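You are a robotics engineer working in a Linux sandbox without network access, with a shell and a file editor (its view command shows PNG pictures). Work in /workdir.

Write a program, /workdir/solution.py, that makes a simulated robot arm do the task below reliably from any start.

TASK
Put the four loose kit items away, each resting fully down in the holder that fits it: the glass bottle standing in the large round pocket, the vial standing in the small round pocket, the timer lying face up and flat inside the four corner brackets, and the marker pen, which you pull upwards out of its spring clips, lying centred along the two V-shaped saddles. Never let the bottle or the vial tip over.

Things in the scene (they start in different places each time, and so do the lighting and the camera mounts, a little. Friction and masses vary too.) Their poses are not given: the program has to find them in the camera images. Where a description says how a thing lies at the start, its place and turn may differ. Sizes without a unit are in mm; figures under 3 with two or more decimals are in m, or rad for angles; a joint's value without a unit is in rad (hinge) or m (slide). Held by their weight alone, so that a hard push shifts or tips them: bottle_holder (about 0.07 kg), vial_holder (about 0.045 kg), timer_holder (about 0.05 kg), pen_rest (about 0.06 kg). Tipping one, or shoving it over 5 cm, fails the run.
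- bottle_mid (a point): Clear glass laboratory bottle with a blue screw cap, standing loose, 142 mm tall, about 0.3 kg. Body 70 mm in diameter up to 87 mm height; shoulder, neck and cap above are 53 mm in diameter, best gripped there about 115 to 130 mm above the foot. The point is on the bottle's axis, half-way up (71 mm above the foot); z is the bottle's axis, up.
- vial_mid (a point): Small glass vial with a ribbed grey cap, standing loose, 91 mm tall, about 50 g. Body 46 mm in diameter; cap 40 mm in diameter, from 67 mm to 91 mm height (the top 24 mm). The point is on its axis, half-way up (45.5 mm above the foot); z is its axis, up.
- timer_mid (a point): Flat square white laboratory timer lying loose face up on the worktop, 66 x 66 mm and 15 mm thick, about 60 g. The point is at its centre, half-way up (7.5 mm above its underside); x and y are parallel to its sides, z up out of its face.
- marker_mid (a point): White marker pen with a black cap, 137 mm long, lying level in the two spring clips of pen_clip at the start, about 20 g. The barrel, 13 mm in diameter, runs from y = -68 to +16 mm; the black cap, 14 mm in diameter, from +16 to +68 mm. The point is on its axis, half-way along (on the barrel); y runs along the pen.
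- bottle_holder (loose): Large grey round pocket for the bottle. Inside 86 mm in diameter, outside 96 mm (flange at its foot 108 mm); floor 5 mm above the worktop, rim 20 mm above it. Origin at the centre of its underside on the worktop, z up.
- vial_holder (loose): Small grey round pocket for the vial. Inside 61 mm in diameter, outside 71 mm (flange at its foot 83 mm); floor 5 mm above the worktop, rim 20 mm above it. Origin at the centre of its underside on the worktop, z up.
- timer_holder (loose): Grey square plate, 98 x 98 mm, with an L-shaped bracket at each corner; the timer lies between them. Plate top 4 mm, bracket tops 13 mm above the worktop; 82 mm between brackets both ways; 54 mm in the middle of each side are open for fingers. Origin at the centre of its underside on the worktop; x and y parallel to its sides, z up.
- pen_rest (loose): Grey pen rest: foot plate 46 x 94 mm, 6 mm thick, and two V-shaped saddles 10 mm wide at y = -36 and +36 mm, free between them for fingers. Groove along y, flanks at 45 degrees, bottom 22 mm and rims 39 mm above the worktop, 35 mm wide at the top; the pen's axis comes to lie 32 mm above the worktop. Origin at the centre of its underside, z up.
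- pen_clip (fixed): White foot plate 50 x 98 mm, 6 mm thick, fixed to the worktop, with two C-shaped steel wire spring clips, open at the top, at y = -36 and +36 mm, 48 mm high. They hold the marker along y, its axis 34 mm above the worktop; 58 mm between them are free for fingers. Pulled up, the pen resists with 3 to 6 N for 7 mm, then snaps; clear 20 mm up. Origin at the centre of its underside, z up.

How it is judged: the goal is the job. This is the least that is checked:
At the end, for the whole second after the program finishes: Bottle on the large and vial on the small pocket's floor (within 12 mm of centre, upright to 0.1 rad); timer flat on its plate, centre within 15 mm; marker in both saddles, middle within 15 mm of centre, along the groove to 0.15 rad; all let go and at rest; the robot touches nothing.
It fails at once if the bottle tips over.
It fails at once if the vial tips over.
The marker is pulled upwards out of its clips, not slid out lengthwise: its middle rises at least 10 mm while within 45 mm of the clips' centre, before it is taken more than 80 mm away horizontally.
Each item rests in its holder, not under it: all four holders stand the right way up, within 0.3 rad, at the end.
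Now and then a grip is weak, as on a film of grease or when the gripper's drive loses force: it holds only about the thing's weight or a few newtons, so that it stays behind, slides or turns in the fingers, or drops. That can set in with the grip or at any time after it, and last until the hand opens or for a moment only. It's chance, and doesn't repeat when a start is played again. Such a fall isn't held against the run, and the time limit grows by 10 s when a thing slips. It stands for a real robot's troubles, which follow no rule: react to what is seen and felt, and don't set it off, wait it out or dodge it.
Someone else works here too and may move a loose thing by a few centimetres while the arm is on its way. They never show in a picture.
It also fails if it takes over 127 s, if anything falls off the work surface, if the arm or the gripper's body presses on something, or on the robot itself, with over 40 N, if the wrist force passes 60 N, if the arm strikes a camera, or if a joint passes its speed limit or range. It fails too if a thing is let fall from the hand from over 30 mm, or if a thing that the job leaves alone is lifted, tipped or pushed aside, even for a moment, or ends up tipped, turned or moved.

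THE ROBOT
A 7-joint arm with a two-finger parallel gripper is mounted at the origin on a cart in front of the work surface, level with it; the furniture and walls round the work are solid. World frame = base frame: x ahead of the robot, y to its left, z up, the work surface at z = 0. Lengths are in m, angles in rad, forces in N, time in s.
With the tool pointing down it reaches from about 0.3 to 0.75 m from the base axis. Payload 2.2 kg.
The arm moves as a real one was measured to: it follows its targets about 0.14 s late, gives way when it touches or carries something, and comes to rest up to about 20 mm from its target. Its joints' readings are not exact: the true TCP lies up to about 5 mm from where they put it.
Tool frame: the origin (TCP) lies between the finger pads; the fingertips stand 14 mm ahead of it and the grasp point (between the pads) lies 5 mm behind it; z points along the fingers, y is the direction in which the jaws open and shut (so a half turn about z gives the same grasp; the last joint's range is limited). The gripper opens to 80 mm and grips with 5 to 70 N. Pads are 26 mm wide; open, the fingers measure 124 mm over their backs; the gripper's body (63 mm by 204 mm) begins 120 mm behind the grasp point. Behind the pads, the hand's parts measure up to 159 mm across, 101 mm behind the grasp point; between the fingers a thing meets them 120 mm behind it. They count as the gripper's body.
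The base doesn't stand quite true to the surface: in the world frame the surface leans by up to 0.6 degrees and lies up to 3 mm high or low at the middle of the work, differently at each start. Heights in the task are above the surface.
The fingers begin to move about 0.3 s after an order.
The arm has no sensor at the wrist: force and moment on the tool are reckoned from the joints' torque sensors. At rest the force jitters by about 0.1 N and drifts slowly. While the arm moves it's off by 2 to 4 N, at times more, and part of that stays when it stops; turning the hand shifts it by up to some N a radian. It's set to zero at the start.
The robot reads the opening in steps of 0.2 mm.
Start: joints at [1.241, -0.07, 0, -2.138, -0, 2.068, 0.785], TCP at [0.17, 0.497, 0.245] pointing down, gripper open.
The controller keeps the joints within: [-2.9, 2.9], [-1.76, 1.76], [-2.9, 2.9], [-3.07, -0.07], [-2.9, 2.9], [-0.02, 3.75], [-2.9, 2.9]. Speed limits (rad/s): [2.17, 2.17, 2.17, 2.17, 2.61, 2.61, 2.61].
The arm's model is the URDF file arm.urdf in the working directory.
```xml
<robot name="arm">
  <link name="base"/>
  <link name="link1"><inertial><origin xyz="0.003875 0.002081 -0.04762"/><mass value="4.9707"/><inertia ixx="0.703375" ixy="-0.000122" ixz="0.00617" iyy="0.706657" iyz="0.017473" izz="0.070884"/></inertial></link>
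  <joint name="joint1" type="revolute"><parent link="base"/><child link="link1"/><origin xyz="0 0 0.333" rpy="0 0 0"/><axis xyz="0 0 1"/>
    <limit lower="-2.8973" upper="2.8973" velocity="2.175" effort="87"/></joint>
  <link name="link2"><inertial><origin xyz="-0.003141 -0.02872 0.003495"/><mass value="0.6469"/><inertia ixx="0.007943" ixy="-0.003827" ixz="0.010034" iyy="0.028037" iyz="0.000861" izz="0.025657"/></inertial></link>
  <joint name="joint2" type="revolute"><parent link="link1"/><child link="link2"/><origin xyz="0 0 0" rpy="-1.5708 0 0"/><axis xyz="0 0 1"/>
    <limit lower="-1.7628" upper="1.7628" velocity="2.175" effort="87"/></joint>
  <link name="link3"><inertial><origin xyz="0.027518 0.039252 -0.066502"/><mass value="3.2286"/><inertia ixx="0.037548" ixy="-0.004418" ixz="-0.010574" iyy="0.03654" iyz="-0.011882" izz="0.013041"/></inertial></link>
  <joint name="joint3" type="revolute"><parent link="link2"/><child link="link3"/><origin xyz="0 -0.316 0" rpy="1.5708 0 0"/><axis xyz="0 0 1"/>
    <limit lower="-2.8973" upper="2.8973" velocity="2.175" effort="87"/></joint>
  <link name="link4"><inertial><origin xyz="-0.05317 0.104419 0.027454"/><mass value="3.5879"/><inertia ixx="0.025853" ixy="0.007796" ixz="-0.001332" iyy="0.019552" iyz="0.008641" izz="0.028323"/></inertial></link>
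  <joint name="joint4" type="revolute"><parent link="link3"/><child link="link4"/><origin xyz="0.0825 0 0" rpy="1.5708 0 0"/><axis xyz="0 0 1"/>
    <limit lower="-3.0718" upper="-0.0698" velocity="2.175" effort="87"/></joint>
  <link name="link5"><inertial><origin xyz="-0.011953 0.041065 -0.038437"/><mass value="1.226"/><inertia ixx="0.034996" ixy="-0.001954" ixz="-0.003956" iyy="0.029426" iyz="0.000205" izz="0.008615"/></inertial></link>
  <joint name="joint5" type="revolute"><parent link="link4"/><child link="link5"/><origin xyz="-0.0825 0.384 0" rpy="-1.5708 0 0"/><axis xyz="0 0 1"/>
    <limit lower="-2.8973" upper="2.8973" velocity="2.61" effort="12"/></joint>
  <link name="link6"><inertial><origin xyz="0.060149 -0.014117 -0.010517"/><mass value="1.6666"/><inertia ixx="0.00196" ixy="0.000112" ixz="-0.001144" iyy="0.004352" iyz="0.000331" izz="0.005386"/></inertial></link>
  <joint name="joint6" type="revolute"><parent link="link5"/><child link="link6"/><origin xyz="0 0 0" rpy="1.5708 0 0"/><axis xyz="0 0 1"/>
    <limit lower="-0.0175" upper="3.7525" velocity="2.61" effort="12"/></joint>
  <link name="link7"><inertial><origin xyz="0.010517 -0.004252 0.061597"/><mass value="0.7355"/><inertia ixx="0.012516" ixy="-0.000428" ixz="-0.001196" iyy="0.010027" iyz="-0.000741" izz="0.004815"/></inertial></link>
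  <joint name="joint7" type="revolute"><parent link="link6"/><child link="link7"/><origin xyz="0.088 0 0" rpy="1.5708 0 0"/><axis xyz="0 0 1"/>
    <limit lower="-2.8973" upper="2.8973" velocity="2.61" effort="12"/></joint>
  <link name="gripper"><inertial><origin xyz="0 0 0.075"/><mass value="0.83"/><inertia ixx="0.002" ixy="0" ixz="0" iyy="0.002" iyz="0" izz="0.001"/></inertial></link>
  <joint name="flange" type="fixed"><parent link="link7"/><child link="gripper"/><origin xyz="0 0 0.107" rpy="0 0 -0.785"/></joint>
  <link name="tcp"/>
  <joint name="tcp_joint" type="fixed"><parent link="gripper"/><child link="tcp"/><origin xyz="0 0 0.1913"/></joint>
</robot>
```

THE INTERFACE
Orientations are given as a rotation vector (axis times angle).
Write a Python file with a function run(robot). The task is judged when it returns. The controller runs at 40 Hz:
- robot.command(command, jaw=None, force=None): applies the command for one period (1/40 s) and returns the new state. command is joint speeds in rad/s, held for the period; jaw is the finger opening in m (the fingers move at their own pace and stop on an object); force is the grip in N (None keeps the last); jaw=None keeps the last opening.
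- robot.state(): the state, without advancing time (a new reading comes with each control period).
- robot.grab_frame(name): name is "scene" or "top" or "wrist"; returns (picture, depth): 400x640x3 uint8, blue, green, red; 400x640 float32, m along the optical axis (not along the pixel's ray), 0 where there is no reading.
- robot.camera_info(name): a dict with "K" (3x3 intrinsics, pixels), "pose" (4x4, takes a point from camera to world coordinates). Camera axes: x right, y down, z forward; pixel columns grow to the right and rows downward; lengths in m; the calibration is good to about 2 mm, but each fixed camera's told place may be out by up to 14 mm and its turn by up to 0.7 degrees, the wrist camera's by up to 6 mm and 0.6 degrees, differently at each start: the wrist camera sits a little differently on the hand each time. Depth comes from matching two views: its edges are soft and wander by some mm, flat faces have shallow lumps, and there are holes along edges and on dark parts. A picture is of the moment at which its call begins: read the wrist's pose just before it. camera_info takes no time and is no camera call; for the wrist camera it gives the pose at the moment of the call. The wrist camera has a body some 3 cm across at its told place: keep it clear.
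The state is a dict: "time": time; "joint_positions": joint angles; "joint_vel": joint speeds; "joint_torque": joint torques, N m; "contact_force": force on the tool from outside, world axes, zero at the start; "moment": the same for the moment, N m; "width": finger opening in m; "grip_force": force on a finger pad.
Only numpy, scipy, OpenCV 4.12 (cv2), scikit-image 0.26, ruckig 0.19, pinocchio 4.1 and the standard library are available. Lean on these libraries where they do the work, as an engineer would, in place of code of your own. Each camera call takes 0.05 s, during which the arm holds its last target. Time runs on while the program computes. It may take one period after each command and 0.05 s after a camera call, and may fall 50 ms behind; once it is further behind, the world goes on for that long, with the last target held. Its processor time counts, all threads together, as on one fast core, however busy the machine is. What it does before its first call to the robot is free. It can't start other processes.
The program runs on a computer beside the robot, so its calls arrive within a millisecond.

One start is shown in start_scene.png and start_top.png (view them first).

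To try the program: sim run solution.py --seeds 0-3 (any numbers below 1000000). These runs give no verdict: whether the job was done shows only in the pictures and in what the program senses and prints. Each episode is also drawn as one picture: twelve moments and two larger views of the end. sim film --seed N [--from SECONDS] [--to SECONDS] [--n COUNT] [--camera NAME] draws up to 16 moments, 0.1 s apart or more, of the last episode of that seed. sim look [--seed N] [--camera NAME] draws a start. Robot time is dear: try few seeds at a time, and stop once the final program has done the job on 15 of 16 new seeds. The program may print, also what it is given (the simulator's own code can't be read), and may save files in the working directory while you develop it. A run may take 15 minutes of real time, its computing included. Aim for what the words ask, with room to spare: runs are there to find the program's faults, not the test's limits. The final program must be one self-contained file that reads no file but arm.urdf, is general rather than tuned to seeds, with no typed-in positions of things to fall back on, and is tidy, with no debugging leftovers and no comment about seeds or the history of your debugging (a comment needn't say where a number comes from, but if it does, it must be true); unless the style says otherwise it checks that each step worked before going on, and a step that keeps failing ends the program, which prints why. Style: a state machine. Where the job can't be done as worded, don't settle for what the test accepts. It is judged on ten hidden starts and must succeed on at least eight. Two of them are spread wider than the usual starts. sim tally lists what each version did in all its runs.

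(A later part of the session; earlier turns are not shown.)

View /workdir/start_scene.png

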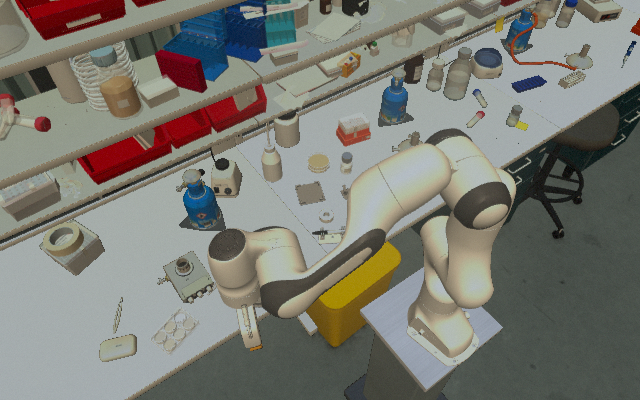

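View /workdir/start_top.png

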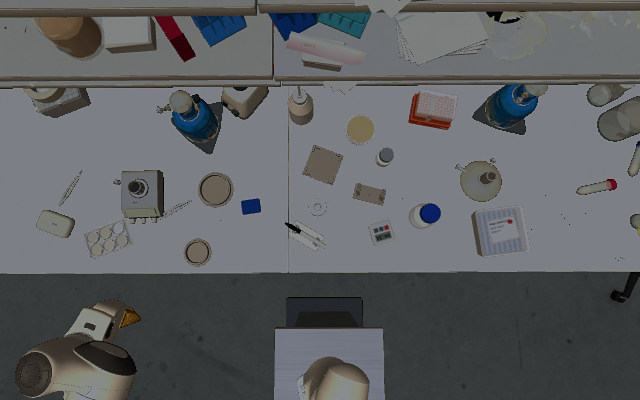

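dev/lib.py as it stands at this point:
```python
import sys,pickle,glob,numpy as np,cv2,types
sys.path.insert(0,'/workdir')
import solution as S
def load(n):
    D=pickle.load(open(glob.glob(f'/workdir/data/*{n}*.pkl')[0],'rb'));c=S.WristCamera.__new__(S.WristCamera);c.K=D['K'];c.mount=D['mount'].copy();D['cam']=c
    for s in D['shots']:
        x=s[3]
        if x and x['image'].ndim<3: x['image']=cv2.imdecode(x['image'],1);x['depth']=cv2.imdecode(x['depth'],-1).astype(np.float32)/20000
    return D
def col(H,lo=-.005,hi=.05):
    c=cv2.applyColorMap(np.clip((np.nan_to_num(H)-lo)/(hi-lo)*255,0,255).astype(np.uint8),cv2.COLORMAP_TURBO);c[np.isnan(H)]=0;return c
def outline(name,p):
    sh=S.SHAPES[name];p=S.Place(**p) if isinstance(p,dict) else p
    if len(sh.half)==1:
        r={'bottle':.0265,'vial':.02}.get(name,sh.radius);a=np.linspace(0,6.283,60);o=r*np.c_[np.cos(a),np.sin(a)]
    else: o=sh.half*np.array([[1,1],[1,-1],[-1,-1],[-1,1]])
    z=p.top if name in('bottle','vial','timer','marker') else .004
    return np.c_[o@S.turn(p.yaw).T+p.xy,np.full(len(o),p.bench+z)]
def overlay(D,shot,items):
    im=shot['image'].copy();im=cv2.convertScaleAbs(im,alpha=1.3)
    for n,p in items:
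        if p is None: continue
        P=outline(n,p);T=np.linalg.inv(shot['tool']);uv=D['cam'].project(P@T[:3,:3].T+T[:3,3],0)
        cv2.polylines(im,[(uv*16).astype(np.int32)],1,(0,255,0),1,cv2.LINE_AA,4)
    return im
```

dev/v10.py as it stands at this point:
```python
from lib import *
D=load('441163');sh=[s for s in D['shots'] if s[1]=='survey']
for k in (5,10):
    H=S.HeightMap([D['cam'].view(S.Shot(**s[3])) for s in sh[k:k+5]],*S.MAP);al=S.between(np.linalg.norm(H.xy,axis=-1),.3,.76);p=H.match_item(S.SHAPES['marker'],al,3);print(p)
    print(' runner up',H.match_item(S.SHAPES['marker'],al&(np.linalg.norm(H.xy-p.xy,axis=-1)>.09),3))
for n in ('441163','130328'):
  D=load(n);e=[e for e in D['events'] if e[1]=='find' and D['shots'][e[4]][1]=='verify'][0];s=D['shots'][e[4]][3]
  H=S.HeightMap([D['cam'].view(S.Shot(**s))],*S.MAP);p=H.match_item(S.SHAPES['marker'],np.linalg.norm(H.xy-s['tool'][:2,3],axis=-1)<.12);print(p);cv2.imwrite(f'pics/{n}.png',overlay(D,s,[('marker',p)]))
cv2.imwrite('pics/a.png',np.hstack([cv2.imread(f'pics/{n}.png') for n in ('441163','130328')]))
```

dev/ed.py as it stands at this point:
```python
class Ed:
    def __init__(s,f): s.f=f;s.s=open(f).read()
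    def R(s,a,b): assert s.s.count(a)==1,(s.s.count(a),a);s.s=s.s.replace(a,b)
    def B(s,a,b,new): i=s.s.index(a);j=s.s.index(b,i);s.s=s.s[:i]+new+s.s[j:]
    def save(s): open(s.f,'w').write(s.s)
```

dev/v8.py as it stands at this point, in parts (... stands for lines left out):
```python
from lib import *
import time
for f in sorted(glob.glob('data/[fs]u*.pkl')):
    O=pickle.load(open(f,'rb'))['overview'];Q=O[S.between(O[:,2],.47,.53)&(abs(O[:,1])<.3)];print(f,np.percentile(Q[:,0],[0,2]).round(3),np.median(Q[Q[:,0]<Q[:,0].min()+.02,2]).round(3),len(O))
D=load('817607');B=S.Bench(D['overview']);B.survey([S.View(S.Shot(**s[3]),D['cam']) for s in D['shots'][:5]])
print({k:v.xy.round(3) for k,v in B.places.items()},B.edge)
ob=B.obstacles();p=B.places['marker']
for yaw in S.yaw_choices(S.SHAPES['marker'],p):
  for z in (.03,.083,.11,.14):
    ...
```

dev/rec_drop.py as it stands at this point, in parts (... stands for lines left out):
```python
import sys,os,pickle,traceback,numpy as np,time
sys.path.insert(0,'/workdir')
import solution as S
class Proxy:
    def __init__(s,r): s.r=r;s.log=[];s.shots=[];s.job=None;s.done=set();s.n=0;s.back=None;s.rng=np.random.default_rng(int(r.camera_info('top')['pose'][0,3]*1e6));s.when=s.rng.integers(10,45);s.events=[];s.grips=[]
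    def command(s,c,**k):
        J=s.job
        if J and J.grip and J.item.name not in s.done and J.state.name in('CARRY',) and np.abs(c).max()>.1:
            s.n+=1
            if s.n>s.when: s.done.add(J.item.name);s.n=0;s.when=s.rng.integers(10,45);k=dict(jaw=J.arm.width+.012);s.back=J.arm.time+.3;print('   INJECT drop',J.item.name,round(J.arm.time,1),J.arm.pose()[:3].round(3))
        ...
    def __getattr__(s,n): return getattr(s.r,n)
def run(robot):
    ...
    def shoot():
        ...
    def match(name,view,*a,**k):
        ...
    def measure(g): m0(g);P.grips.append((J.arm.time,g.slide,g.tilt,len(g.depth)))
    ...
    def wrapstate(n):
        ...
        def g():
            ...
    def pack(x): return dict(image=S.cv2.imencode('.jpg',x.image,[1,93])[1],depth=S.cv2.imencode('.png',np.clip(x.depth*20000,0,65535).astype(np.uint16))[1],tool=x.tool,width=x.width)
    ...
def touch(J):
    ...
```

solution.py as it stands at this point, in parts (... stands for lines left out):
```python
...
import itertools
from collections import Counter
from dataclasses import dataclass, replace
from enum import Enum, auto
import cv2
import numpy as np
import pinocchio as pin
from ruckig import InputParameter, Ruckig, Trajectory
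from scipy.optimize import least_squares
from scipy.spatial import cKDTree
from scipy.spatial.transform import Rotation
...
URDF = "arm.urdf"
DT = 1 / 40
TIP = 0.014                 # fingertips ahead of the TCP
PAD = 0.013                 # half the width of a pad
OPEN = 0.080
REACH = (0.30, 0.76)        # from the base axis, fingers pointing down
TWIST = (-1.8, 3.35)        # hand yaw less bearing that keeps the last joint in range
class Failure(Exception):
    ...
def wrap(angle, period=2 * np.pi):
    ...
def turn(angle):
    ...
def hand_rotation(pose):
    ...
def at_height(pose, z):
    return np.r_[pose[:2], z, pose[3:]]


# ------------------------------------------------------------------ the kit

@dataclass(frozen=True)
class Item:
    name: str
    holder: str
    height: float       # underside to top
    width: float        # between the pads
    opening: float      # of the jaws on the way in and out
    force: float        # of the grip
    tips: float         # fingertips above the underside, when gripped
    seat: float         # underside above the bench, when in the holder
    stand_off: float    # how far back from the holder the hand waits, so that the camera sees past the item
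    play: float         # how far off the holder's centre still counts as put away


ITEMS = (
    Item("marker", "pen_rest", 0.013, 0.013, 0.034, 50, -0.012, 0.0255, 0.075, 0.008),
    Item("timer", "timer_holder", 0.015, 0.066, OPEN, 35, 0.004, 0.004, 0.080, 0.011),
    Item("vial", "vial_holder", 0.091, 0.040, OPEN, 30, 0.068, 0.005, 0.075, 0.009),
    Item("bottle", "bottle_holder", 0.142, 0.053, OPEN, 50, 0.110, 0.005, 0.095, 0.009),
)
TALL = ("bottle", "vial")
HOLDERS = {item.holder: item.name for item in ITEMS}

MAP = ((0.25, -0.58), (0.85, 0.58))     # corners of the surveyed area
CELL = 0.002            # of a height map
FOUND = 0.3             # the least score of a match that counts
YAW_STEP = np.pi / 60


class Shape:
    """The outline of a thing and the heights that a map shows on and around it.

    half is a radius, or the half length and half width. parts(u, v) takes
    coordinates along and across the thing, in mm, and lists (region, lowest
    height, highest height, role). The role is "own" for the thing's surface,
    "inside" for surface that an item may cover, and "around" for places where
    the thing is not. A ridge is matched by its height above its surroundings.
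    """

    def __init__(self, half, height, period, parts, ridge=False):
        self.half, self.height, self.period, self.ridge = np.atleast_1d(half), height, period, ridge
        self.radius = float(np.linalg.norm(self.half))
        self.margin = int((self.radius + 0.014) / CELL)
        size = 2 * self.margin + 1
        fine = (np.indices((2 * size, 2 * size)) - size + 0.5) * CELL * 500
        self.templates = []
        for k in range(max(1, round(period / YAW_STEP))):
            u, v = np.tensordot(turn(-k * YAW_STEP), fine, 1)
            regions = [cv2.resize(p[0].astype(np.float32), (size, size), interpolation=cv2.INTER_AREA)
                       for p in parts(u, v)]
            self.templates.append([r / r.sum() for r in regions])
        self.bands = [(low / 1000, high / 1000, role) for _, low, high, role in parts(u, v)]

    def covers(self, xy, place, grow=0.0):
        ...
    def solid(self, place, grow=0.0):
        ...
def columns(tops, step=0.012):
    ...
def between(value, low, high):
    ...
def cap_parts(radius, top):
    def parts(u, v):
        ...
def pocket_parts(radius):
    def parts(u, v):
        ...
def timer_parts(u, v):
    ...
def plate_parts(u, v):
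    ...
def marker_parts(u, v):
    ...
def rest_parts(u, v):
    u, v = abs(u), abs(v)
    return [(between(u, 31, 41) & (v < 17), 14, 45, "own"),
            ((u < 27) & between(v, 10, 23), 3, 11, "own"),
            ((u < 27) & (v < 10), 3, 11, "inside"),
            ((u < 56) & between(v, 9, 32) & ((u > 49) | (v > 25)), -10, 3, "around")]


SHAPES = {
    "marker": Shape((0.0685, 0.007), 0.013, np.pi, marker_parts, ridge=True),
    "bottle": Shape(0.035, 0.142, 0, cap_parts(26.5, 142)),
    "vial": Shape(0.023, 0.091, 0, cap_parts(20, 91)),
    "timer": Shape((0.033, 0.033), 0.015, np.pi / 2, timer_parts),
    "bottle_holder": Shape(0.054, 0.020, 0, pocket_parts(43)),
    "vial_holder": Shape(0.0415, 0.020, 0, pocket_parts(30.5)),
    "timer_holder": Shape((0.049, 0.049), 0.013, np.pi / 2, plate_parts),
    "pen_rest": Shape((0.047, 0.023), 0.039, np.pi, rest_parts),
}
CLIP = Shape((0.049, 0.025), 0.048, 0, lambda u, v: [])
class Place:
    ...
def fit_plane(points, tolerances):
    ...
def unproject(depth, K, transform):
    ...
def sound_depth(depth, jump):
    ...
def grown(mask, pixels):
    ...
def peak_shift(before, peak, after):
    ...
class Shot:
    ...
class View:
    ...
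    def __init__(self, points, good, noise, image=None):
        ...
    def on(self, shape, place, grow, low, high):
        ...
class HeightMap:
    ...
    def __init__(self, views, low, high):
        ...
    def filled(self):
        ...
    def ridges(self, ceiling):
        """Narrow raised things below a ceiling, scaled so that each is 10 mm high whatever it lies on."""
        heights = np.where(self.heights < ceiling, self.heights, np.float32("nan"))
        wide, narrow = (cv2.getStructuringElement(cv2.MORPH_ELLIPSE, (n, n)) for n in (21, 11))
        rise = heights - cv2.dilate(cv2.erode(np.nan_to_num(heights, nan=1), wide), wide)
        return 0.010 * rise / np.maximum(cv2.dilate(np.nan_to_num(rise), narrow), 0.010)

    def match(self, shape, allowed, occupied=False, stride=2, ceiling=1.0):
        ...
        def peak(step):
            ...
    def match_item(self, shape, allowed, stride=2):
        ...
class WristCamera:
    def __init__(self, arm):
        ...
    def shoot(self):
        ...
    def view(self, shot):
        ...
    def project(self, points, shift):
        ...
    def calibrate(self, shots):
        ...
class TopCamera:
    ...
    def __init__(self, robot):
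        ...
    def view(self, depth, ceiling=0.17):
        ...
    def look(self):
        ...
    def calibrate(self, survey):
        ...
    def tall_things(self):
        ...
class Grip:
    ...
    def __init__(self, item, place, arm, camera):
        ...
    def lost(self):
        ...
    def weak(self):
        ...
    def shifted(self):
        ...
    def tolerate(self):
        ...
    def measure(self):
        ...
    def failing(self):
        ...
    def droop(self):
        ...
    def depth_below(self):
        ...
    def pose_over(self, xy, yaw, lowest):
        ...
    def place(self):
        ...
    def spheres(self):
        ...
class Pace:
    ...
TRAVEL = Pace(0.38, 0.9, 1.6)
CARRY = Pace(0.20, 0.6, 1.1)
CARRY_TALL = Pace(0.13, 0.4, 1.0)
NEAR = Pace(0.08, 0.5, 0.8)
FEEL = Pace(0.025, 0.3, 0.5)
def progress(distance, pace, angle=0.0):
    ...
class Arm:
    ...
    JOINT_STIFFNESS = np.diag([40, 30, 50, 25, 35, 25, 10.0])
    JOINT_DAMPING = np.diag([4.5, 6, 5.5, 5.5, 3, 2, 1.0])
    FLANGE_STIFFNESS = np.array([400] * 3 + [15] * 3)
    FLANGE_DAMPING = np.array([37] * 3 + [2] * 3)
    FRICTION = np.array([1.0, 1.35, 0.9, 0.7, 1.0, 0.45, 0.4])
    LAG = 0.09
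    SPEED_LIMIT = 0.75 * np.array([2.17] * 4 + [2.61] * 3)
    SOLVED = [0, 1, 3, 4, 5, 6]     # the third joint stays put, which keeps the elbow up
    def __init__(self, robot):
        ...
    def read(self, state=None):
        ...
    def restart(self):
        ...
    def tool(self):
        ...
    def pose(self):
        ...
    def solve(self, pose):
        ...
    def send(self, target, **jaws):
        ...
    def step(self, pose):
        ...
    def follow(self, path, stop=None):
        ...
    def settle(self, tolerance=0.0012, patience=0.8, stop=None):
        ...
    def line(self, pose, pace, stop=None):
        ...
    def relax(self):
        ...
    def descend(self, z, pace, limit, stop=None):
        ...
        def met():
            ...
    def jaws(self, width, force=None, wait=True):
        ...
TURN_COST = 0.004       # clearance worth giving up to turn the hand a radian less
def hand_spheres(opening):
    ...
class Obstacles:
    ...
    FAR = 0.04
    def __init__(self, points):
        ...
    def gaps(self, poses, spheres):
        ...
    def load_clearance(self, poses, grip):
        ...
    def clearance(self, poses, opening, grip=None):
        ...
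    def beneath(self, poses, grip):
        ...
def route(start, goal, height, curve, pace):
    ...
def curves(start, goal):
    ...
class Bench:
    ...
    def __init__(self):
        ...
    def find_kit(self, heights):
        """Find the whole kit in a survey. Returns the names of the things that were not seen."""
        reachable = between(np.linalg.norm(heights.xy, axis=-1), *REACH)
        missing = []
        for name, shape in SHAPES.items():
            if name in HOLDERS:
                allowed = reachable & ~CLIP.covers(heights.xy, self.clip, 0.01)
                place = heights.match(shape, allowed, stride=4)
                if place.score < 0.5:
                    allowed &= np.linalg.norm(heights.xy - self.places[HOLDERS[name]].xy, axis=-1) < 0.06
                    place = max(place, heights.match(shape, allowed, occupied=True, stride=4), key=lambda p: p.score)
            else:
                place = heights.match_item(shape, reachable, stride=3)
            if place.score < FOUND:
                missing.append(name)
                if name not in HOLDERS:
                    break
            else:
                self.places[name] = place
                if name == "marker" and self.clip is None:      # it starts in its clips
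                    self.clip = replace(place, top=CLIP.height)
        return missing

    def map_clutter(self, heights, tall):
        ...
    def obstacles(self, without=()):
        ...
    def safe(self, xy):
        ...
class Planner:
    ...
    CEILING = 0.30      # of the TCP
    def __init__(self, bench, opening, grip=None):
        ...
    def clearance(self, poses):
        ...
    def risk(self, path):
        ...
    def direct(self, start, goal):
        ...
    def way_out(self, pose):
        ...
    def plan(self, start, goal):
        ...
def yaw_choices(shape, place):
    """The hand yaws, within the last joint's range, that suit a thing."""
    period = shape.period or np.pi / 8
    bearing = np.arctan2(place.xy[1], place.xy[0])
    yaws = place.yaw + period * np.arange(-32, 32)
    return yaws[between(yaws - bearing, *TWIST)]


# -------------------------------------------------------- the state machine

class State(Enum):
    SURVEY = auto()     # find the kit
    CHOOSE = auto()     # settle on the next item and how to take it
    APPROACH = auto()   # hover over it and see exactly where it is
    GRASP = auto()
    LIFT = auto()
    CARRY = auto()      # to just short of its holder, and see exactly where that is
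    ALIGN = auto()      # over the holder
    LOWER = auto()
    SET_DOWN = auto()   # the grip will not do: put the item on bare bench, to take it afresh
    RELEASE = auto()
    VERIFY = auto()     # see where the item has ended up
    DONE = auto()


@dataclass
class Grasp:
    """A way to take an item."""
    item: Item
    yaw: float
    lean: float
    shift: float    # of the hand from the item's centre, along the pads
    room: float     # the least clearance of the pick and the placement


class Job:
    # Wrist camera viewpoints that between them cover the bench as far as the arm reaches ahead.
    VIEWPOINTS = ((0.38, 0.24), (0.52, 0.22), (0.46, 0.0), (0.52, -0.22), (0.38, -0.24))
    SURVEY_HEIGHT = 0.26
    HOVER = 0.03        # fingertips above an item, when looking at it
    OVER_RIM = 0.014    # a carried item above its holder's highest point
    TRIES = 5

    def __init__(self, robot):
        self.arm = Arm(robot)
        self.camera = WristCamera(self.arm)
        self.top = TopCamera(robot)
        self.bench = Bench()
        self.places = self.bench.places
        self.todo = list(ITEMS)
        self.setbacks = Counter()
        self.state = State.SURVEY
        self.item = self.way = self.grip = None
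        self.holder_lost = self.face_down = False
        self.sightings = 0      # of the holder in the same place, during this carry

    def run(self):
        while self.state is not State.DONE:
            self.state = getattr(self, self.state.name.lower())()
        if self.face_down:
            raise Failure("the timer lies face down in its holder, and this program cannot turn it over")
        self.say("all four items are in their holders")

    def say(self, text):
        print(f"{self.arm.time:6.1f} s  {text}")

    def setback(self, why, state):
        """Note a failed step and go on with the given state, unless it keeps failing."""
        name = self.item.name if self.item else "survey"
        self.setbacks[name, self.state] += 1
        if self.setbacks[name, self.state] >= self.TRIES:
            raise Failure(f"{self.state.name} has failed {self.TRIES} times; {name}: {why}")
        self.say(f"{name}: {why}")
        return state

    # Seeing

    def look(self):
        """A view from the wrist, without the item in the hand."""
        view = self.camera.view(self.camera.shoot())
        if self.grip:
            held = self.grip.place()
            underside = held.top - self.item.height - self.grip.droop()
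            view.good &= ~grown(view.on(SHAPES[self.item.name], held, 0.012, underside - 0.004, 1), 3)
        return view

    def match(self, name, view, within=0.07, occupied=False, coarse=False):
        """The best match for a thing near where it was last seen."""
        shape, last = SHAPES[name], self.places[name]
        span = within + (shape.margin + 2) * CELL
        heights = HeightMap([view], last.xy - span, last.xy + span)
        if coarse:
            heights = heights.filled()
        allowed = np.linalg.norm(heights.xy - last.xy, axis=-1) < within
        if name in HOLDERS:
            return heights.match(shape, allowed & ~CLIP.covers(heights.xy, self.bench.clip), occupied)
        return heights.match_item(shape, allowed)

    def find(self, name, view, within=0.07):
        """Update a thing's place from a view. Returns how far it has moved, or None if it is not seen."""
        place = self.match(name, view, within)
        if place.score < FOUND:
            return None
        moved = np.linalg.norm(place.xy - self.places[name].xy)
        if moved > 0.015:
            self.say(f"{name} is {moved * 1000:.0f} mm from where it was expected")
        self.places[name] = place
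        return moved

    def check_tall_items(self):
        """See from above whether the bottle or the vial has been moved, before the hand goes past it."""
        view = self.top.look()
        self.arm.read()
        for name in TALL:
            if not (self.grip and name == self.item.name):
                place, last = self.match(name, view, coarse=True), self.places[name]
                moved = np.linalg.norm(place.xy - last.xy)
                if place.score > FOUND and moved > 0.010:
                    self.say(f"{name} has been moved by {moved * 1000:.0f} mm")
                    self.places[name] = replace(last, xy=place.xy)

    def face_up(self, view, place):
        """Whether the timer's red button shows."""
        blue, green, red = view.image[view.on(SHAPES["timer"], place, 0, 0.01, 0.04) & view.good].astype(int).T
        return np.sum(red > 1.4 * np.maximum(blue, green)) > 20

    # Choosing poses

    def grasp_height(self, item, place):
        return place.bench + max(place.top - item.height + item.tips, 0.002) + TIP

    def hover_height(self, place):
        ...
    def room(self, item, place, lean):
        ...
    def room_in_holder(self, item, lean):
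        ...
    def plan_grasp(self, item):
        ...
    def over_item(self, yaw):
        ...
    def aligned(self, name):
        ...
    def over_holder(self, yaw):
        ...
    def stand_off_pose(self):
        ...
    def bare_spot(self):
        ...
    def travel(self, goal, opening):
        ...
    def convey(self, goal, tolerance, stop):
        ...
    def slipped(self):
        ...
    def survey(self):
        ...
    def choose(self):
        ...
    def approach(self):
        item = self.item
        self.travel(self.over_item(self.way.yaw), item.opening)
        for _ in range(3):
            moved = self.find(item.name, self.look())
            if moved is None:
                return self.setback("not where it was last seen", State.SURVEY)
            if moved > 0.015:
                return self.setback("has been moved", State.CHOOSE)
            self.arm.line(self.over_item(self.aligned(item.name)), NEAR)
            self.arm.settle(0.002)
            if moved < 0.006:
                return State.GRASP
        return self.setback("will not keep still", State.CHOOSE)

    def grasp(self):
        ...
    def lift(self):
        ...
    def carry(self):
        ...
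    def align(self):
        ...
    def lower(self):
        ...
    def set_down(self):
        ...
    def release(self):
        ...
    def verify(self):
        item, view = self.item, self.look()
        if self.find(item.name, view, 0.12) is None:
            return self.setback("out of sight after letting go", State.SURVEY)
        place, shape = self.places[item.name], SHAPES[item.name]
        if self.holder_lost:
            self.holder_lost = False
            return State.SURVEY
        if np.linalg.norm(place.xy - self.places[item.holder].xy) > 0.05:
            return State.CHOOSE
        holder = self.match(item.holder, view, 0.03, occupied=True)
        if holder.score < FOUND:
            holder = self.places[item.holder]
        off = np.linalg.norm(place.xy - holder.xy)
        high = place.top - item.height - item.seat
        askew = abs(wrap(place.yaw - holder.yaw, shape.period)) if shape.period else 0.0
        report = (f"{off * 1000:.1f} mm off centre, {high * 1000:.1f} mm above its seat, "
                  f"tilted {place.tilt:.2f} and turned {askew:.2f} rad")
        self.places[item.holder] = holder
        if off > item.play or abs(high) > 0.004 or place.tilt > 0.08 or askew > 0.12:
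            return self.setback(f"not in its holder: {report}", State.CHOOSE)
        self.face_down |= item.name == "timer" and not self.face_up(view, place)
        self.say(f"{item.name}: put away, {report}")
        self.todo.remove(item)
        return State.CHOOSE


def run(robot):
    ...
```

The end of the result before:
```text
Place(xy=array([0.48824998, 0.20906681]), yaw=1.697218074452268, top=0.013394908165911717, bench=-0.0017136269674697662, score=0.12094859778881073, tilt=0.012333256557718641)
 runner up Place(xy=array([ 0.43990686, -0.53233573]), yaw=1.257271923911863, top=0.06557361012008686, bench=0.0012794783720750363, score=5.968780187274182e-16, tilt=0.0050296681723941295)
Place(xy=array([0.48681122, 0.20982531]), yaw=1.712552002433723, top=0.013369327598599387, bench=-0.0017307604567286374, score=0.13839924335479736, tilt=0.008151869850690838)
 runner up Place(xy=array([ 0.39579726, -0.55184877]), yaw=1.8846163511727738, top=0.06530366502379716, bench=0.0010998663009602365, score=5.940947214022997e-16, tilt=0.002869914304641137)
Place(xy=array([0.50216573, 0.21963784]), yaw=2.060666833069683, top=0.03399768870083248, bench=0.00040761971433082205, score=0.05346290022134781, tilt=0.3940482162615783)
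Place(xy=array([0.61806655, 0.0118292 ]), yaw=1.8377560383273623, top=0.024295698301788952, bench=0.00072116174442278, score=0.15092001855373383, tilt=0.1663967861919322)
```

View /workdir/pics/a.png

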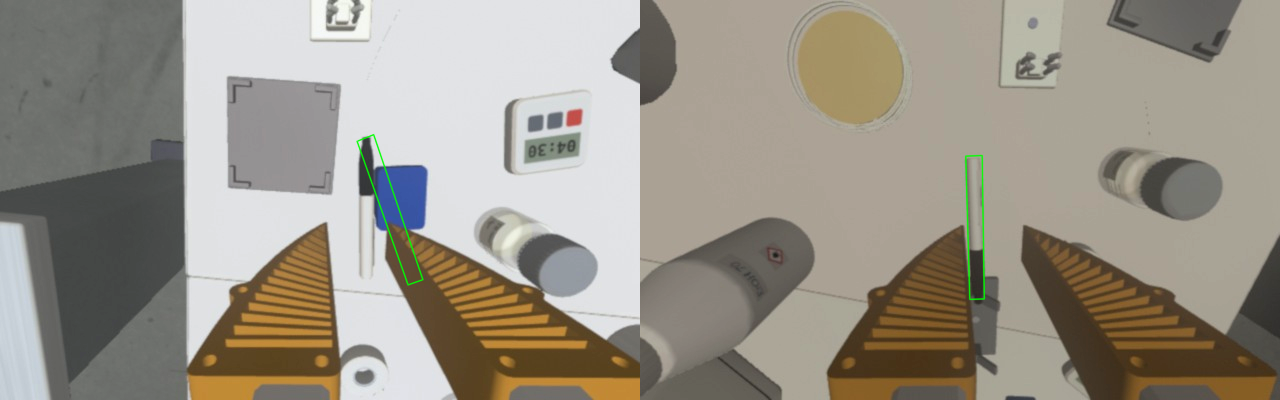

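```bash
cd /workdir; cat > dev/v11.py <<'E'
from lib import *
o=[]
D=load('441163');sh=[s for s in D['shots'] if s[1]=='survey']
Hs=[S.HeightMap([D['cam'].view(S.Shot(**s[3])) for s in sh[5:10]],(.39,.11),(.59,.31))]
for n in ('441163','130328','171490'):
  D=load(n);e=[e for e in D['events'] if e[1]=='find' and D['shots'][e[4]][1]=='verify'][0];s=D['shots'][e[4]][3];c=e[3]['xy']
  Hs.append(S.HeightMap([D['cam'].view(S.Shot(**s))],c-.1,c+.1))
for H in Hs:
  o.append(np.vstack([cv2.resize(a,(400,400),interpolation=0) for a in (col(H.heights,0,.04),col(H.ridges(1),0,.012),col(H.ridges(.018),0,.012))]))
cv2.imwrite('pics/a.png',np.hstack(o))
E
python dev/v11.py
```

View /workdir/pics/a.png

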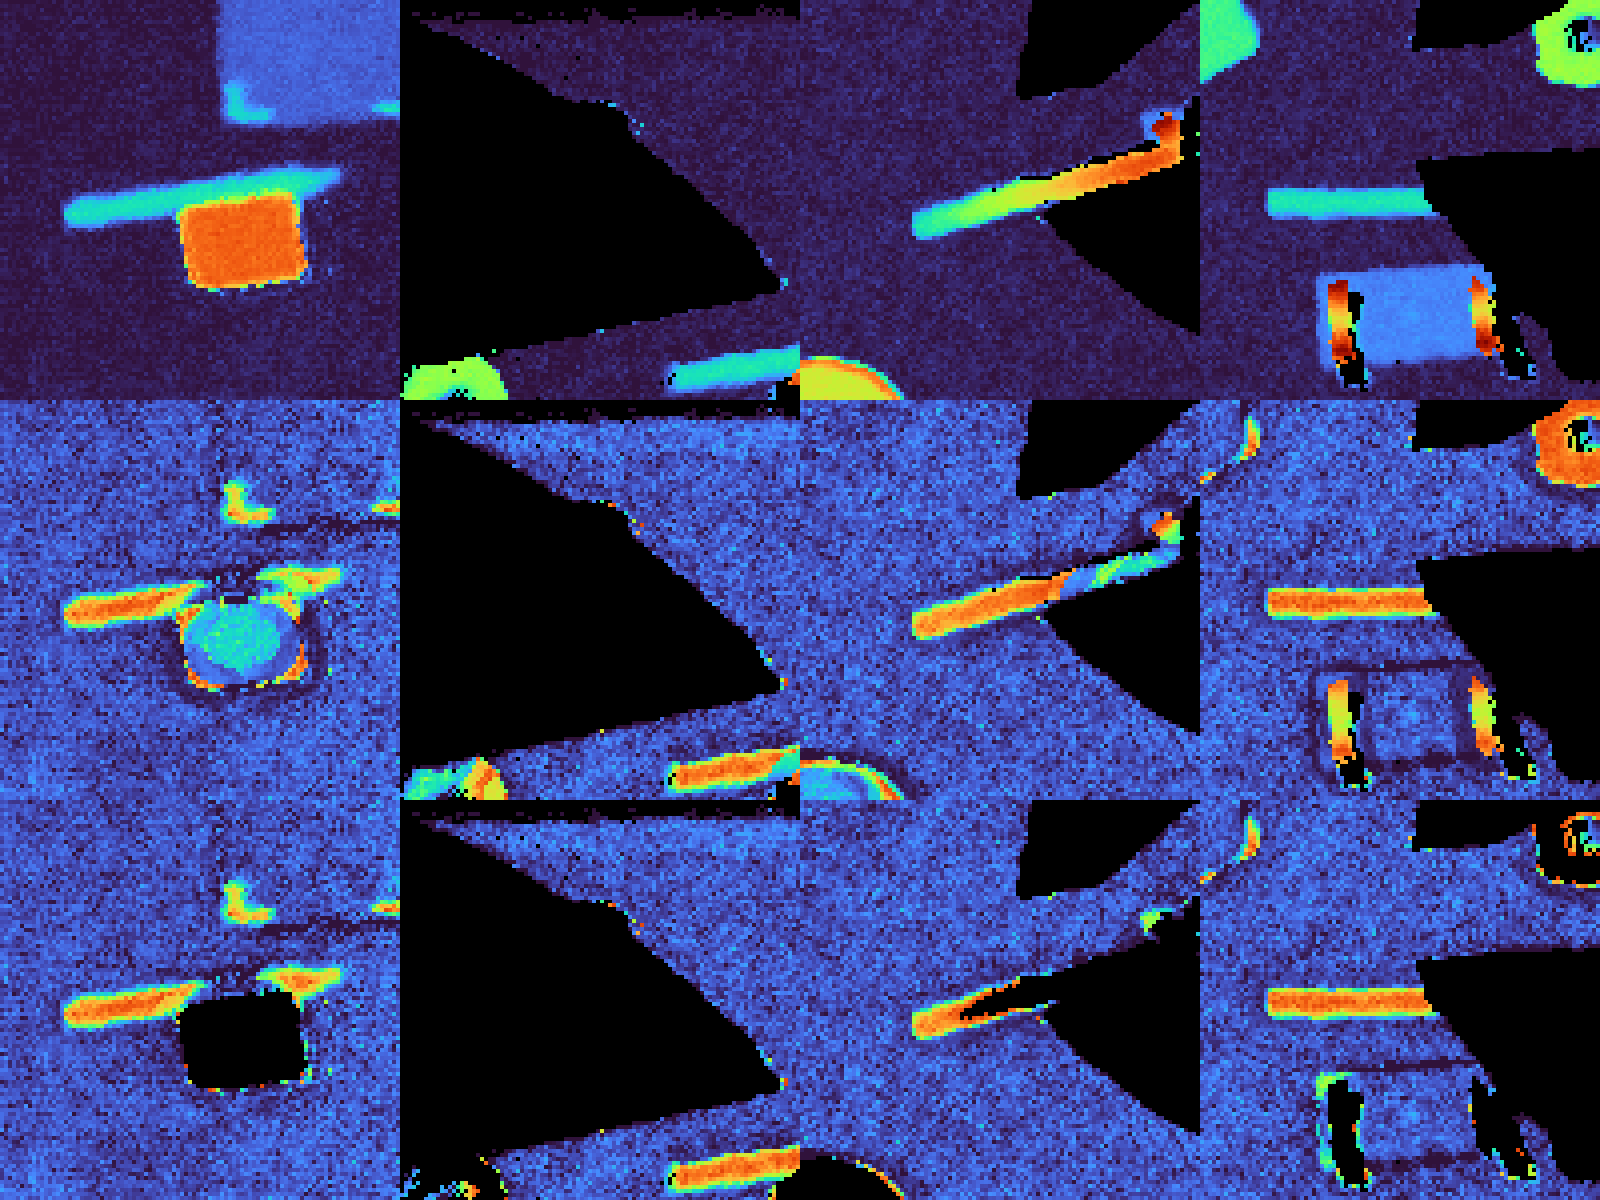

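```bash
cd /workdir; sed -i 's/cv2.erode(np.nan_to_num(heights, nan=1), wide)/cv2.erode(np.nan_to_num(heights), wide)/' solution.py; python dev/v10.py; cat > dev/v12.py <<'E'
from lib import *
for f in sorted(glob.glob('data/[fs]u*.pkl')):
    D=load(f[-10:-4]);H=S.HeightMap([D['cam'].view(S.Shot(**s[3])) for s in D['shots'][:5]],*S.MAP);al=S.between(np.linalg.norm(H.xy,axis=-1),.3,.76);B=S.Bench();m=B.find_kit(H);out=[]
    for n,p in B.places.items():
        a=al&(np.linalg.norm(H.xy-p.xy,axis=-1)>.08)
        if n in S.HOLDERS: a&=~S.CLIP.covers(H.xy,B.clip,.01)
        out.append('%.2f/%.2f'%(p.score,H.match(S.SHAPES[n],a,stride=4).score))
    mk=[]
    for e in D['events']:
        if e[1]=='find' and e[2]=='marker':
            c=e[3]['xy'];h=S.HeightMap([D['cam'].view(S.Shot(**D['shots'][e[4]][3]))],c-.15,c+.15);p=h.match_item(S.SHAPES['marker'],np.linalg.norm(h.xy-c,axis=-1)<.07);mk.append('%.2f>%.2f(%.0f)'%(e[3]['score'],p.score,1e3*np.linalg.norm(p.xy-c)))
    print(f[-10:-4],m,*out,'|',*mk)
E
python dev/v12.py
```

```text
Place(xy=array([0.48676572, 0.20995124]), yaw=1.7133212739321488, top=0.013263348351976985, bench=-0.0017243667846540485, score=0.5888034701347351, tilt=0.008260966639139335)
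 runner up Place(xy=array([ 0.37742568, -0.50964333]), yaw=1.709730668972633, top=0.06496291885964621, bench=0.0008904769152308107, score=0.4145989716053009, tilt=0.0011444753698118036)
Place(xy=array([0.48677062, 0.20998283]), yaw=1.7193874983850699, top=0.013331621457514752, bench=-0.0017316210593961523, score=0.6320668458938599, tilt=0.007015077028896306)
 runner up Place(xy=array([ 0.40055467, -0.49495601]), yaw=1.131204081261836, top=0.0651783276863898, bench=0.0008789819096440095, score=0.30328455567359924, tilt=0.0008907051493546463)
Place(xy=array([0.4857859 , 0.21183859]), yaw=1.7238901293656832, top=0.013530544487835213, bench=0.00027034369909892646, score=0.715069591999054, tilt=0.0012244966548617963)
Place(xy=array([0.61709751, 0.01361474]), yaw=1.837792464412438, top=0.024625170897410672, bench=0.0006941702431261052, score=0.6833773851394653, tilt=0.16502664192032082)
130328 [] 0.74/0.28 0.80/0.00 0.79/0.14 0.81/0.50 0.66/0.00 0.70/0.00 0.78/0.00 0.87/0.37 | 0.80>0.80(0) 0.65>0.78(1) 0.15>0.70(23) 0.66>0.68(0) 0.71>0.71(0) 0.77>0.76(0)
171490 [] 0.73/0.27 0.84/0.00 0.79/0.20 0.82/0.51 0.73/0.00 0.68/0.00 0.81/0.00 0.87/0.34 | 0.76>0.76(0) 0.77>0.77(0) 0.45>0.45(1) 0.70>0.70(0) 0.73>0.74(1) 0.79>0.77(1)
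441163 [] 0.71/0.30 0.82/0.00 0.73/0.09 0.81/0.48 0.71/0.00 0.74/0.00 0.79/0.00 0.86/0.35 | 0.63>0.80(0) 0.78>0.80(0) 0.75>0.80(0) 0.78>0.82(0) 0.00>0.00(35)
443045 [] 0.77/0.27 0.79/0.00 0.71/0.16 0.82/0.48 0.77/0.00 0.69/0.00 0.80/0.00 0.86/0.35 | 0.76>0.76(0) 0.75>0.72(0) 0.79>0.76(0)
511274 [] 0.69/0.42 0.80/0.00 0.78/0.15 0.82/0.54 0.76/0.00 0.74/0.00 0.81/0.00 0.87/0.38 | 0.76>0.74(1) 0.78>0.78(0) 0.75>0.74(1)
538633 [] 0.70/0.29 0.84/0.00 0.80/0.15 0.81/0.51 0.65/-0.00 0.68/0.00 0.77/0.00 0.84/0.37 | 0.78>0.77(0) 0.82>0.82(0) 0.78>0.77(1)
616758 [] 0.70/0.32 0.81/0.00 0.79/0.12 0.81/0.50 0.74/-0.00 0.63/0.00 0.81/0.00 0.88/0.36 | 0.77>0.80(1) 0.79>0.81(1) 0.77>0.77(1)
687473 [] 0.70/0.34 0.82/0.00 0.78/0.14 0.81/0.49 0.74/0.00 0.70/0.00 0.77/0.00 0.81/0.35 | 0.78>0.77(0) 0.80>0.79(1) 0.77>0.79(0)
695453 [] 0.65/0.31 0.81/0.00 0.80/0.15 0.81/0.51 0.75/-0.00 0.69/0.00 0.79/0.00 0.86/0.34 | 0.77>0.77(0) 0.77>0.76(1) 0.75>0.76(1)
784302 [] 0.69/0.29 0.84/0.00 0.81/0.14 0.82/0.53 0.73/0.00 0.73/0.00 0.81/0.00 0.85/0.37 | 0.60>0.73(1) 0.69>0.77(1) 0.50>0.74(1) 0.60>0.79(0) 0.77>0.75(1)
817607 [] 0.70/0.32 0.81/0.00 0.79/0.12 0.81/0.50 0.74/-0.00 0.63/0.00 0.81/0.00 0.88/0.36 |
627933 [] 0.58/0.32 0.74/0.00 0.80/0.11 0.81/0.49 0.70/0.00 0.73/0.00 0.76/0.00 0.86/0.38 |
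628413 [] 0.72/0.25 0.82/0.00 0.77/0.16 0.80/0.53 0.63/-0.00 0.70/0.00 0.79/0.00 0.83/0.35 |
630055 [] 0.66/0.28 0.82/0.00 0.80/0.16 0.80/0.51 0.76/0.00 0.72/0.00 0.79/0.00 0.85/0.34 |
630407 [] 0.75/0.33 0.82/0.00 0.76/0.20 0.80/0.47 0.75/-0.00 0.67/0.00 0.78/0.00 0.78/0.37 |
```

```bash
cd /workdir; python - <<'E'
import sys;sys.path.insert(0,'dev')
from ed import Ed
e=Ed('solution.py');R,B=e.R,e.B
B("        heights = np.where(self.heights < ceiling","        return 0.010 * rise",'''        heights = np.where(self.heights < ceiling, self.heights, np.float32("nan"))
        wide, narrow, speck = (cv2.getStructuringElement(cv2.MORPH_ELLIPSE, (n, n)) for n in (21, 11, 5))
        whole = cv2.morphologyEx(np.nan_to_num(heights), cv2.MORPH_CLOSE, speck)
        rise = heights - cv2.morphologyEx(whole, cv2.MORPH_OPEN, wide)
''')
R("def __init__(self, half, height, period, parts, ridge=False):\n","def __init__(self, half, height, period, parts, least=0.3, ridge=False):\n        self.least = least\n")
R("A ridge is matched by its height above its surroundings.\n","A ridge is matched by its height above its surroundings.\n    least is the lowest score of a match that counts as having found the thing.\n")
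R("marker_parts, ridge=True","marker_parts, least=0.35, ridge=True")
R("np.pi / 2, timer_parts)","np.pi / 2, timer_parts, least=0.58)")
R("np.pi, rest_parts)","np.pi, rest_parts, least=0.42)")
R("FOUND = 0.3             # the least score of a match that counts\n","")
R("            if place.score < FOUND:\n                missing","            if place.score < shape.least:\n                missing")
R("        if place.score < FOUND:\n            return None","        if place.score < SHAPES[name].least:\n            return None")
R("place.score > FOUND and","place.score > SHAPES[name].least and")
R("holder.score < FOUND","holder.score < SHAPES[item.holder].least")
B("    def face_up(","    # Choosing poses",'''    def face_hidden(self, view):
        """Whether the item is the timer and its red button does not show."""
        if self.item.name != "timer":
            return False
        face = view.on(SHAPES["timer"], self.places["timer"], 0, 0.01, 0.04) & view.good
        blue, green, red = view.image[face].astype(int).T
        return np.sum(red > 1.4 * np.maximum(blue, green)) < 20

''')
R('''        self.face_down |= item.name == "timer" and not self.face_up(view, place)
''','''        if self.face_hidden(view):
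            return self.setback("in its holder, but its face does not show", State.CHOOSE)
''')
R('''        if self.face_down:
            raise Failure("the timer lies face down in its holder, and this program cannot turn it over")
''','')
R("self.holder_lost = self.face_down = False","self.holder_lost = False")
R("            moved = self.find(item.name, self.look())\n            if moved is None:\n                return self.setback(\"not where","            view = self.look()\n            moved = self.find(item.name, view)\n            if moved is None:\n                return self.setback(\"not where")
R('''                return self.setback("has been moved", State.CHOOSE)
''','''                return self.setback("has been moved", State.CHOOSE)
            if self.face_hidden(view):
                return self.setback("its face does not show, and it cannot be turned over", State.SURVEY)
''')
e.save()
E
python dev/v10.py | cut -c1-170; python dev/v12.py | cut -c1-150
sed -i "s/s.done=set()/s.done={'timer'}/" dev/rec_drop.py; sim run dev/rec_drop.py --seeds 13-15
```

```text
Place(xy=array([0.48680468, 0.21003683]), yaw=1.714345369946342, top=0.013268626048316691, bench=-0.001724557109888659, score=0.5699805617332458, tilt=0.00836288062847391
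 runner up Place(xy=array([0.46487627, 0.5740369 ]), yaw=1.6184721463645635, top=0.03872081518265371, bench=-0.0034063698244505246, score=0.10760858654975891, tilt=0.0008
Place(xy=array([0.48686471, 0.21016542]), yaw=1.716300865138957, top=0.01333480667625205, bench=-0.0017319648620346493, score=0.6154721975326538, tilt=0.00727623206975596
 runner up Place(xy=array([0.46493491, 0.57455962]), yaw=1.6175731330170346, top=0.03842500738972367, bench=-0.0033894207516657286, score=0.1324855089187622, tilt=0.01625
Place(xy=array([0.48571875, 0.21198944]), yaw=1.7258932865193017, top=0.013541492352233482, bench=0.0002714393896440827, score=0.6987037062644958, tilt=0.0009110945515777
Place(xy=array([0.61713396, 0.01373349]), yaw=1.8394098640266585, top=0.024649386500964644, bench=0.0006938982549872241, score=0.6801440715789795, tilt=0.1647563003749796
130328 [] 0.74/0.13 0.80/0.00 0.79/0.14 0.81/0.50 0.66/0.00 0.70/0.00 0.78/0.00 0.87/0.37 | 0.80>0.81(0) 0.65>0.78(1) 0.15>0.69(24) 0.66>0.68(0) 0.71>
171490 [] 0.72/0.15 0.84/0.00 0.79/0.20 0.82/0.51 0.73/0.00 0.68/0.00 0.81/0.00 0.87/0.34 | 0.76>0.77(0) 0.77>0.77(0) 0.45>0.43(1) 0.70>0.71(0) 0.73>0
441163 [] 0.72/0.14 0.82/0.00 0.73/0.09 0.81/0.48 0.71/0.00 0.74/0.00 0.79/0.00 0.86/0.35 | 0.63>0.80(0) 0.78>0.80(0) 0.75>0.80(0) 0.78>0.82(0) 0.00>0
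443045 [] 0.77/0.09 0.79/0.00 0.71/0.16 0.82/0.48 0.77/0.00 0.69/0.00 0.80/0.00 0.86/0.35 | 0.76>0.77(0) 0.75>0.72(0) 0.79>0.77(0)
511274 [] 0.70/0.03 0.80/0.00 0.78/0.15 0.82/0.54 0.76/0.00 0.74/0.00 0.81/0.00 0.87/0.38 | 0.76>0.75(1) 0.78>0.78(0) 0.75>0.75(1)
538633 [] 0.72/0.12 0.84/0.00 0.80/0.15 0.81/0.51 0.65/-0.00 0.68/0.00 0.77/0.00 0.84/0.37 | 0.78>0.77(0) 0.82>0.83(0) 0.78>0.78(1)
616758 [] 0.71/0.11 0.81/0.00 0.79/0.12 0.81/0.50 0.74/-0.00 0.63/0.00 0.81/0.00 0.88/0.36 | 0.77>0.80(1) 0.79>0.81(1) 0.77>0.78(1)
687473 [] 0.71/0.02 0.82/0.00 0.78/0.14 0.81/0.49 0.74/0.00 0.70/0.00 0.77/0.00 0.81/0.35 | 0.78>0.78(0) 0.80>0.79(1) 0.77>0.80(0)
695453 [] 0.65/0.09 0.81/0.00 0.80/0.15 0.81/0.51 0.75/-0.00 0.69/0.00 0.79/0.00 0.86/0.34 | 0.77>0.78(0) 0.77>0.76(1) 0.75>0.77(1)
784302 [] 0.69/0.09 0.84/0.00 0.81/0.14 0.82/0.53 0.73/0.00 0.73/0.00 0.81/0.00 0.85/0.37 | 0.60>0.73(1) 0.69>0.77(1) 0.50>0.75(1) 0.60>0.79(0) 0.77>0
817607 [] 0.71/0.11 0.81/0.00 0.79/0.12 0.81/0.50 0.74/-0.00 0.63/0.00 0.81/0.00 0.88/0.36 |
627933 [] 0.59/0.13 0.74/0.00 0.80/0.11 0.81/0.49 0.70/0.00 0.73/0.00 0.76/0.00 0.86/0.38 |
628413 [] 0.72/0.11 0.82/0.00 0.77/0.16 0.80/0.53 0.63/-0.00 0.70/0.00 0.79/0.00 0.83/0.35 |
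630055 [] 0.66/0.09 0.82/0.00 0.80/0.16 0.80/0.51 0.76/0.00 0.72/0.00 0.79/0.00 0.85/0.34 |
630407 [] 0.75/0.14 0.82/0.00 0.76/0.20 0.80/0.47 0.75/-0.00 0.67/0.00 0.78/0.00 0.78/0.37 |
seed 13: ran (87.41 s, 10.31 s of it while the program computed)
  peaks (forces smoothed over 0.04 s; joint_speed as a share of its limit): {'wrist_N': 7.18, 'joint_speed': 0.71}; upsets: ['bottle was moved 32 mm at 22.9 s']
  printed:
       7.0 s  moved the wrist camera's told place by [-0.7 -3.2  5.8] mm
       8.5 s  marker: next, with 40 mm of room
      15.3 s  marker: slid -0 mm and turned 0.00 rad in a grip of 16 N, and stayed behind
      17.2 s  marker: next, with 40 mm of room
       INJECT drop marker 22.5 [0.484 0.284 0.077]
      23.1 s  marker: slipped out of the fingers
      24.9 s  bottle has been moved by 29 mm
      24.9 s  timer: next, with 20 mm of room
      34.0 s  timer_holder is 33 mm from where it was expected
      34.0 s  timer: its holder has been moved
      40.6 s  timer: put away, 0.2 mm off centre, 0.7 mm above its seat, tilted 0.00 and turned 0.01 rad
      40.8 s  vial: next, with 40 mm of room
       INJECT drop vial 47.5 [0.585 0.143 0.116]
      48.1 s  vial: slipped out of the fingers
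      49.7 s  vial: out of sight after letting go
      58.2 s  vial: cannot see vial the right way up on the bench
      64.7 s  vial: cannot see vial the right way up on the bench
      71.3 s  vial: cannot see vial the right way up on the bench
      77.8 s  vial: cannot see vial the right way up on the bench
    Traceback (most recent call last):
      File "/workdir/dev/rec_drop.py", line 45, in run
        try: J.run()
             ~~~~~^^
      File "/workdir/solution.py", line 964, in run
        self.state = getattr(self, self.state.name.lower())()
                     ~~~~~~~~~~~~~~~~~~~~~~~~~~~~~~~~~~~~~~^^
      File "/workdir/dev/rec_drop.py", line 36, in g
        r=f()
      File "/workdir/solution.py", line 1166, in survey
        return self.setback(f"cannot see {', '.join(missing)} the right way up on the bench", State.SURVEY)
               ~~~~~~~~~~~~^^^^^^^^^^^^^^^^^^^^^^^^^^^^^^^^^^^^^^^^^^^^^^^^^^^^^^^^^^^^^^^^^^^^^^^^^^^^^^^^
      File "/workdir/solution.py", line 975, in setback
        raise Failure(f"{self.state.name} has failed {self.TRIES} times; {name}: {why}")
    solution.Failure: SURVEY has failed 5 times; vial: cannot see vial the right way up on the bench
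    
    saved full_469465
seed 14: ran (101.96 s, 10.48 s of it while the program computed)
  peaks (forces smoothed over 0.04 s; joint_speed as a share of its limit): {'wrist_N': 7.18, 'joint_speed': 0.61}
  printed:
       7.0 s  moved the wrist camera's told place by [ 1.5 -1.2  3.4] mm
       8.6 s  marker: next, with 33 mm of room
       INJECT drop marker 17.1 [ 0.613 -0.094  0.085]
      17.7 s  marker: slipped out of the fingers
      19.3 s  marker: next, with 37 mm of room
      26.4 s  pen_rest is 30 mm from where it was expected
      26.4 s  marker: its holder has been moved
      32.6 s  marker: not in its holder: 10.1 mm off centre, -0.1 mm above its seat, tilted 0.00 and turned 0.03 rad
      33.0 s  marker: next, with 40 mm of room
      44.2 s  marker: put away, 0.5 mm off centre, -0.2 mm above its seat, tilted 0.00 and turned 0.03 rad
      44.5 s  timer: next, with 40 mm of room
      53.0 s  timer_holder is 30 mm from where it was expected
      53.0 s  timer: its holder has been moved
      58.9 s  timer: put away, 0.4 mm off centre, 0.6 mm above its seat, tilted 0.00 and turned 0.01 rad
      59.1 s  vial: next, with 40 mm of room
       INJECT drop vial 65.5 [0.456 0.002 0.128]
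      66.0 s  vial: slipped out of the fingers
      67.6 s  vial: out of sight after letting go
      75.1 s  vial: cannot see vial the right way up on the bench
      81.0 s  vial: cannot see vial the right way up on the bench
      87.0 s  vial: cannot see vial the right way up on the bench
      93.1 s  vial: cannot see vial the right way up on the bench
    Traceback (most recent call last):
      File "/workdir/dev/rec_drop.py", line 45, in run
        try: J.run()
             ~~~~~^^
      File "/workdir/solution.py", line 964, in run
        self.state = getattr(self, self.state.name.lower())()
                     ~~~~~~~~~~~~~~~~~~~~~~~~~~~~~~~~~~~~~~^^
      File "/workdir/dev/rec_drop.py", line 36, in g
        r=f()
      File "/workdir/solution.py", line 1166, in survey
        return self.setback(f"cannot see {', '.join(missing)} the right way up on the bench", State.SURVEY)
               ~~~~~~~~~~~~^^^^^^^^^^^^^^^^^^^^^^^^^^^^^^^^^^^^^^^^^^^^^^^^^^^^^^^^^^^^^^^^^^^^^^^^^^^^^^^^
      File "/workdir/solution.py", line 975, in setback
        raise Failure(f"{self.state.name} has failed {self.TRIES} times; {name}: {why}")
    solution.Failure: SURVEY has failed 5 times; vial: cannot see vial the right way up on the bench
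    
    saved full_661754
seed 15: stopped at 121.43 s: the program stopped with an error, or used up its computing time (121.43 s, 14.53 s of it while the program computed)
  peaks (forces smoothed over 0.04 s; joint_speed as a share of its limit): {'wrist_N': 7.51, 'joint_speed': 0.62}
  printed:
    Exception ignored in: <_io.BufferedWriter name='/workdir/data/full_237582.pkl'>
    Traceback (most recent call last):
      File "/workdir/dev/rec_drop.py", line 52, in run
        pickle.dump(dict(log=P.log,grips=P.grips,shots=shots,events=ev,K=J.camera.K,mount0=mount0,mount=J.camera.mount,top=(J.top.K,P.camera_info('top')['pose'],J.top.first,J.top.pose),clutter=J.bench.clutter),open(f'/workdir/data/{name}.pkl','wb'))
    OSError: [Errno 27] File too large
    Traceback (most recent call last):
      File "/workdir/dev/rec_drop.py", line 52, in run
        pickle.dump(dict(log=P.log,grips=P.grips,shots=shots,events=ev,K=J.camera.K,mount0=mount0,mount=J.camera.mount,top=(J.top.K,P.camera_info('top')['pose'],J.top.first,J.top.pose),clutter=J.bench.clutter),open(f'/workdir/data/{name}.pkl','wb'))
        ~~~~~~~~~~~^^^^^^^^^^^^^^^^^^^^^^^^^^^^^^^^^^^^^^^^^^^^^^^^^^^^^^^^^^^^^^^^^^^^^^^^^^^^^^^^^^^^^^^^^^^^^^^^^^^^^^^^^^^^^^^^^^^^^^^^^^^^^^^^^^^^^^^^^^^^^^^^^^^^^^^^^^^^^^^^^^^^^^^^^^^^^^^^^^^^^^^^^^^^^^^^^^^^^^^^^^^^^^^^^^^^^^^^^^^^^^^^^^^^^^
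    OSError: [Errno 27] File too large
       7.0 s  moved the wrist camera's told place by [-0.8  5.6  6.2] mm
       8.6 s  marker: next, with 19 mm of room
      14.4 s  marker: slid -0 mm and turned 0.00 rad in a grip of 1 N, and stayed behind
      16.3 s  marker: next, with 29 mm of room
       INJECT drop marker 21.3 [ 0.505 -0.069  0.076]
      21.9 s  marker: slipped out of the fingers
      23.3 s  marker is 22 mm from where it was expected
      23.3 s  marker: not in its holder: 34.1 mm off centre, -25.0 mm above its seat, tilted 0.00 and turned 0.20 rad
      23.9 s  timer: next, with 40 mm of room
      31.8 s  timer_holder is 28 mm from where it was expected
      31.8 s  timer: its holder has been moved
      40.2 s  timer: put away, 0.4 mm off centre, 0.7 mm above its seat, tilted 0.00 and turned 0.00 rad
      40.4 s  vial: next, with 40 mm of room
       INJECT drop vial 47.1 [0.372 0.401 0.106]
      47.7 s  vial: slipped out of the fingers
      49.4 s  vial: next, with 40 mm of room
      60.5 s  vial_holder is 30 mm from where it was expected
      60.5 s  vial: its holder has been moved
      68.7 s  vial: put away, 2.1 mm off centre, 0.5 mm above its seat, tilted 0.04 and turned 0.00 rad
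      68.7 s  bottle: next, with 40 mm of room
       INJECT drop bottle 76.0 [0.452 0.304 0.155]
      76.6 s  bottle: slipped out of the fingers
      78.2 s  bottle: next, with 40 mm of room
      83.3 s  bottle_holder is 28 mm from where it was expected
      83.3 s  bottle: its holder has been moved
      89.0 s  bottle: put away, 2.0 mm off centre, 1.2 mm above its seat, tilted 0.01 and turned 0.00 rad
      89.0 s  marker: no room for the hand at it or at its holder
      98.1 s  marker: no room for the hand at it or at its holder
     105.4 s  marker: no room for the hand at it or at its holder
     112.8 s  marker: no room for the hand at it or at its holder
    Traceback (most recent call last):
      File "/workdir/dev/rec_drop.py", line 45, in run
        try: J.run()
             ~~~~~^^
      File "/workdir/solution.py", line 964, in run
        self.state = getattr(self, self.state.name.lower())()
                     ~~~~~~~~~~~~~~~~~~~~~~~~~~~~~~~~~~~~~~^^
      File "/workdir/dev/rec_drop.py", line 36, in g
        r=f()
      File "/workdir/solution.py", line 1185, in choose
        return self.setback("no room for the hand at it or at its holder", State.SURVEY)
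               ~~~~~~~~~~~~^^^^^^^^^^^^^^^^^^^^^^^^^^^^^^^^^^^^^^^^^^^^^^^^^^^^^^^^^^^^^
      File "/workdir/solution.py", line 975, in setback
        raise Failure(f"{self.state.name} has failed {self.TRIES} times; {name}: {why}")
    solution.Failure: CHOOSE has failed 5 times; marker: no room for the hand at it or at its holder
    
    saved full_237582
seed 13 drawn, picture: /workdir/pics/film_26_13.png
seed 14 drawn, picture: /workdir/pics/film_26_14.png
seed 15 drawn, picture: /workdir/pics/film_26_15.png
3 run
```

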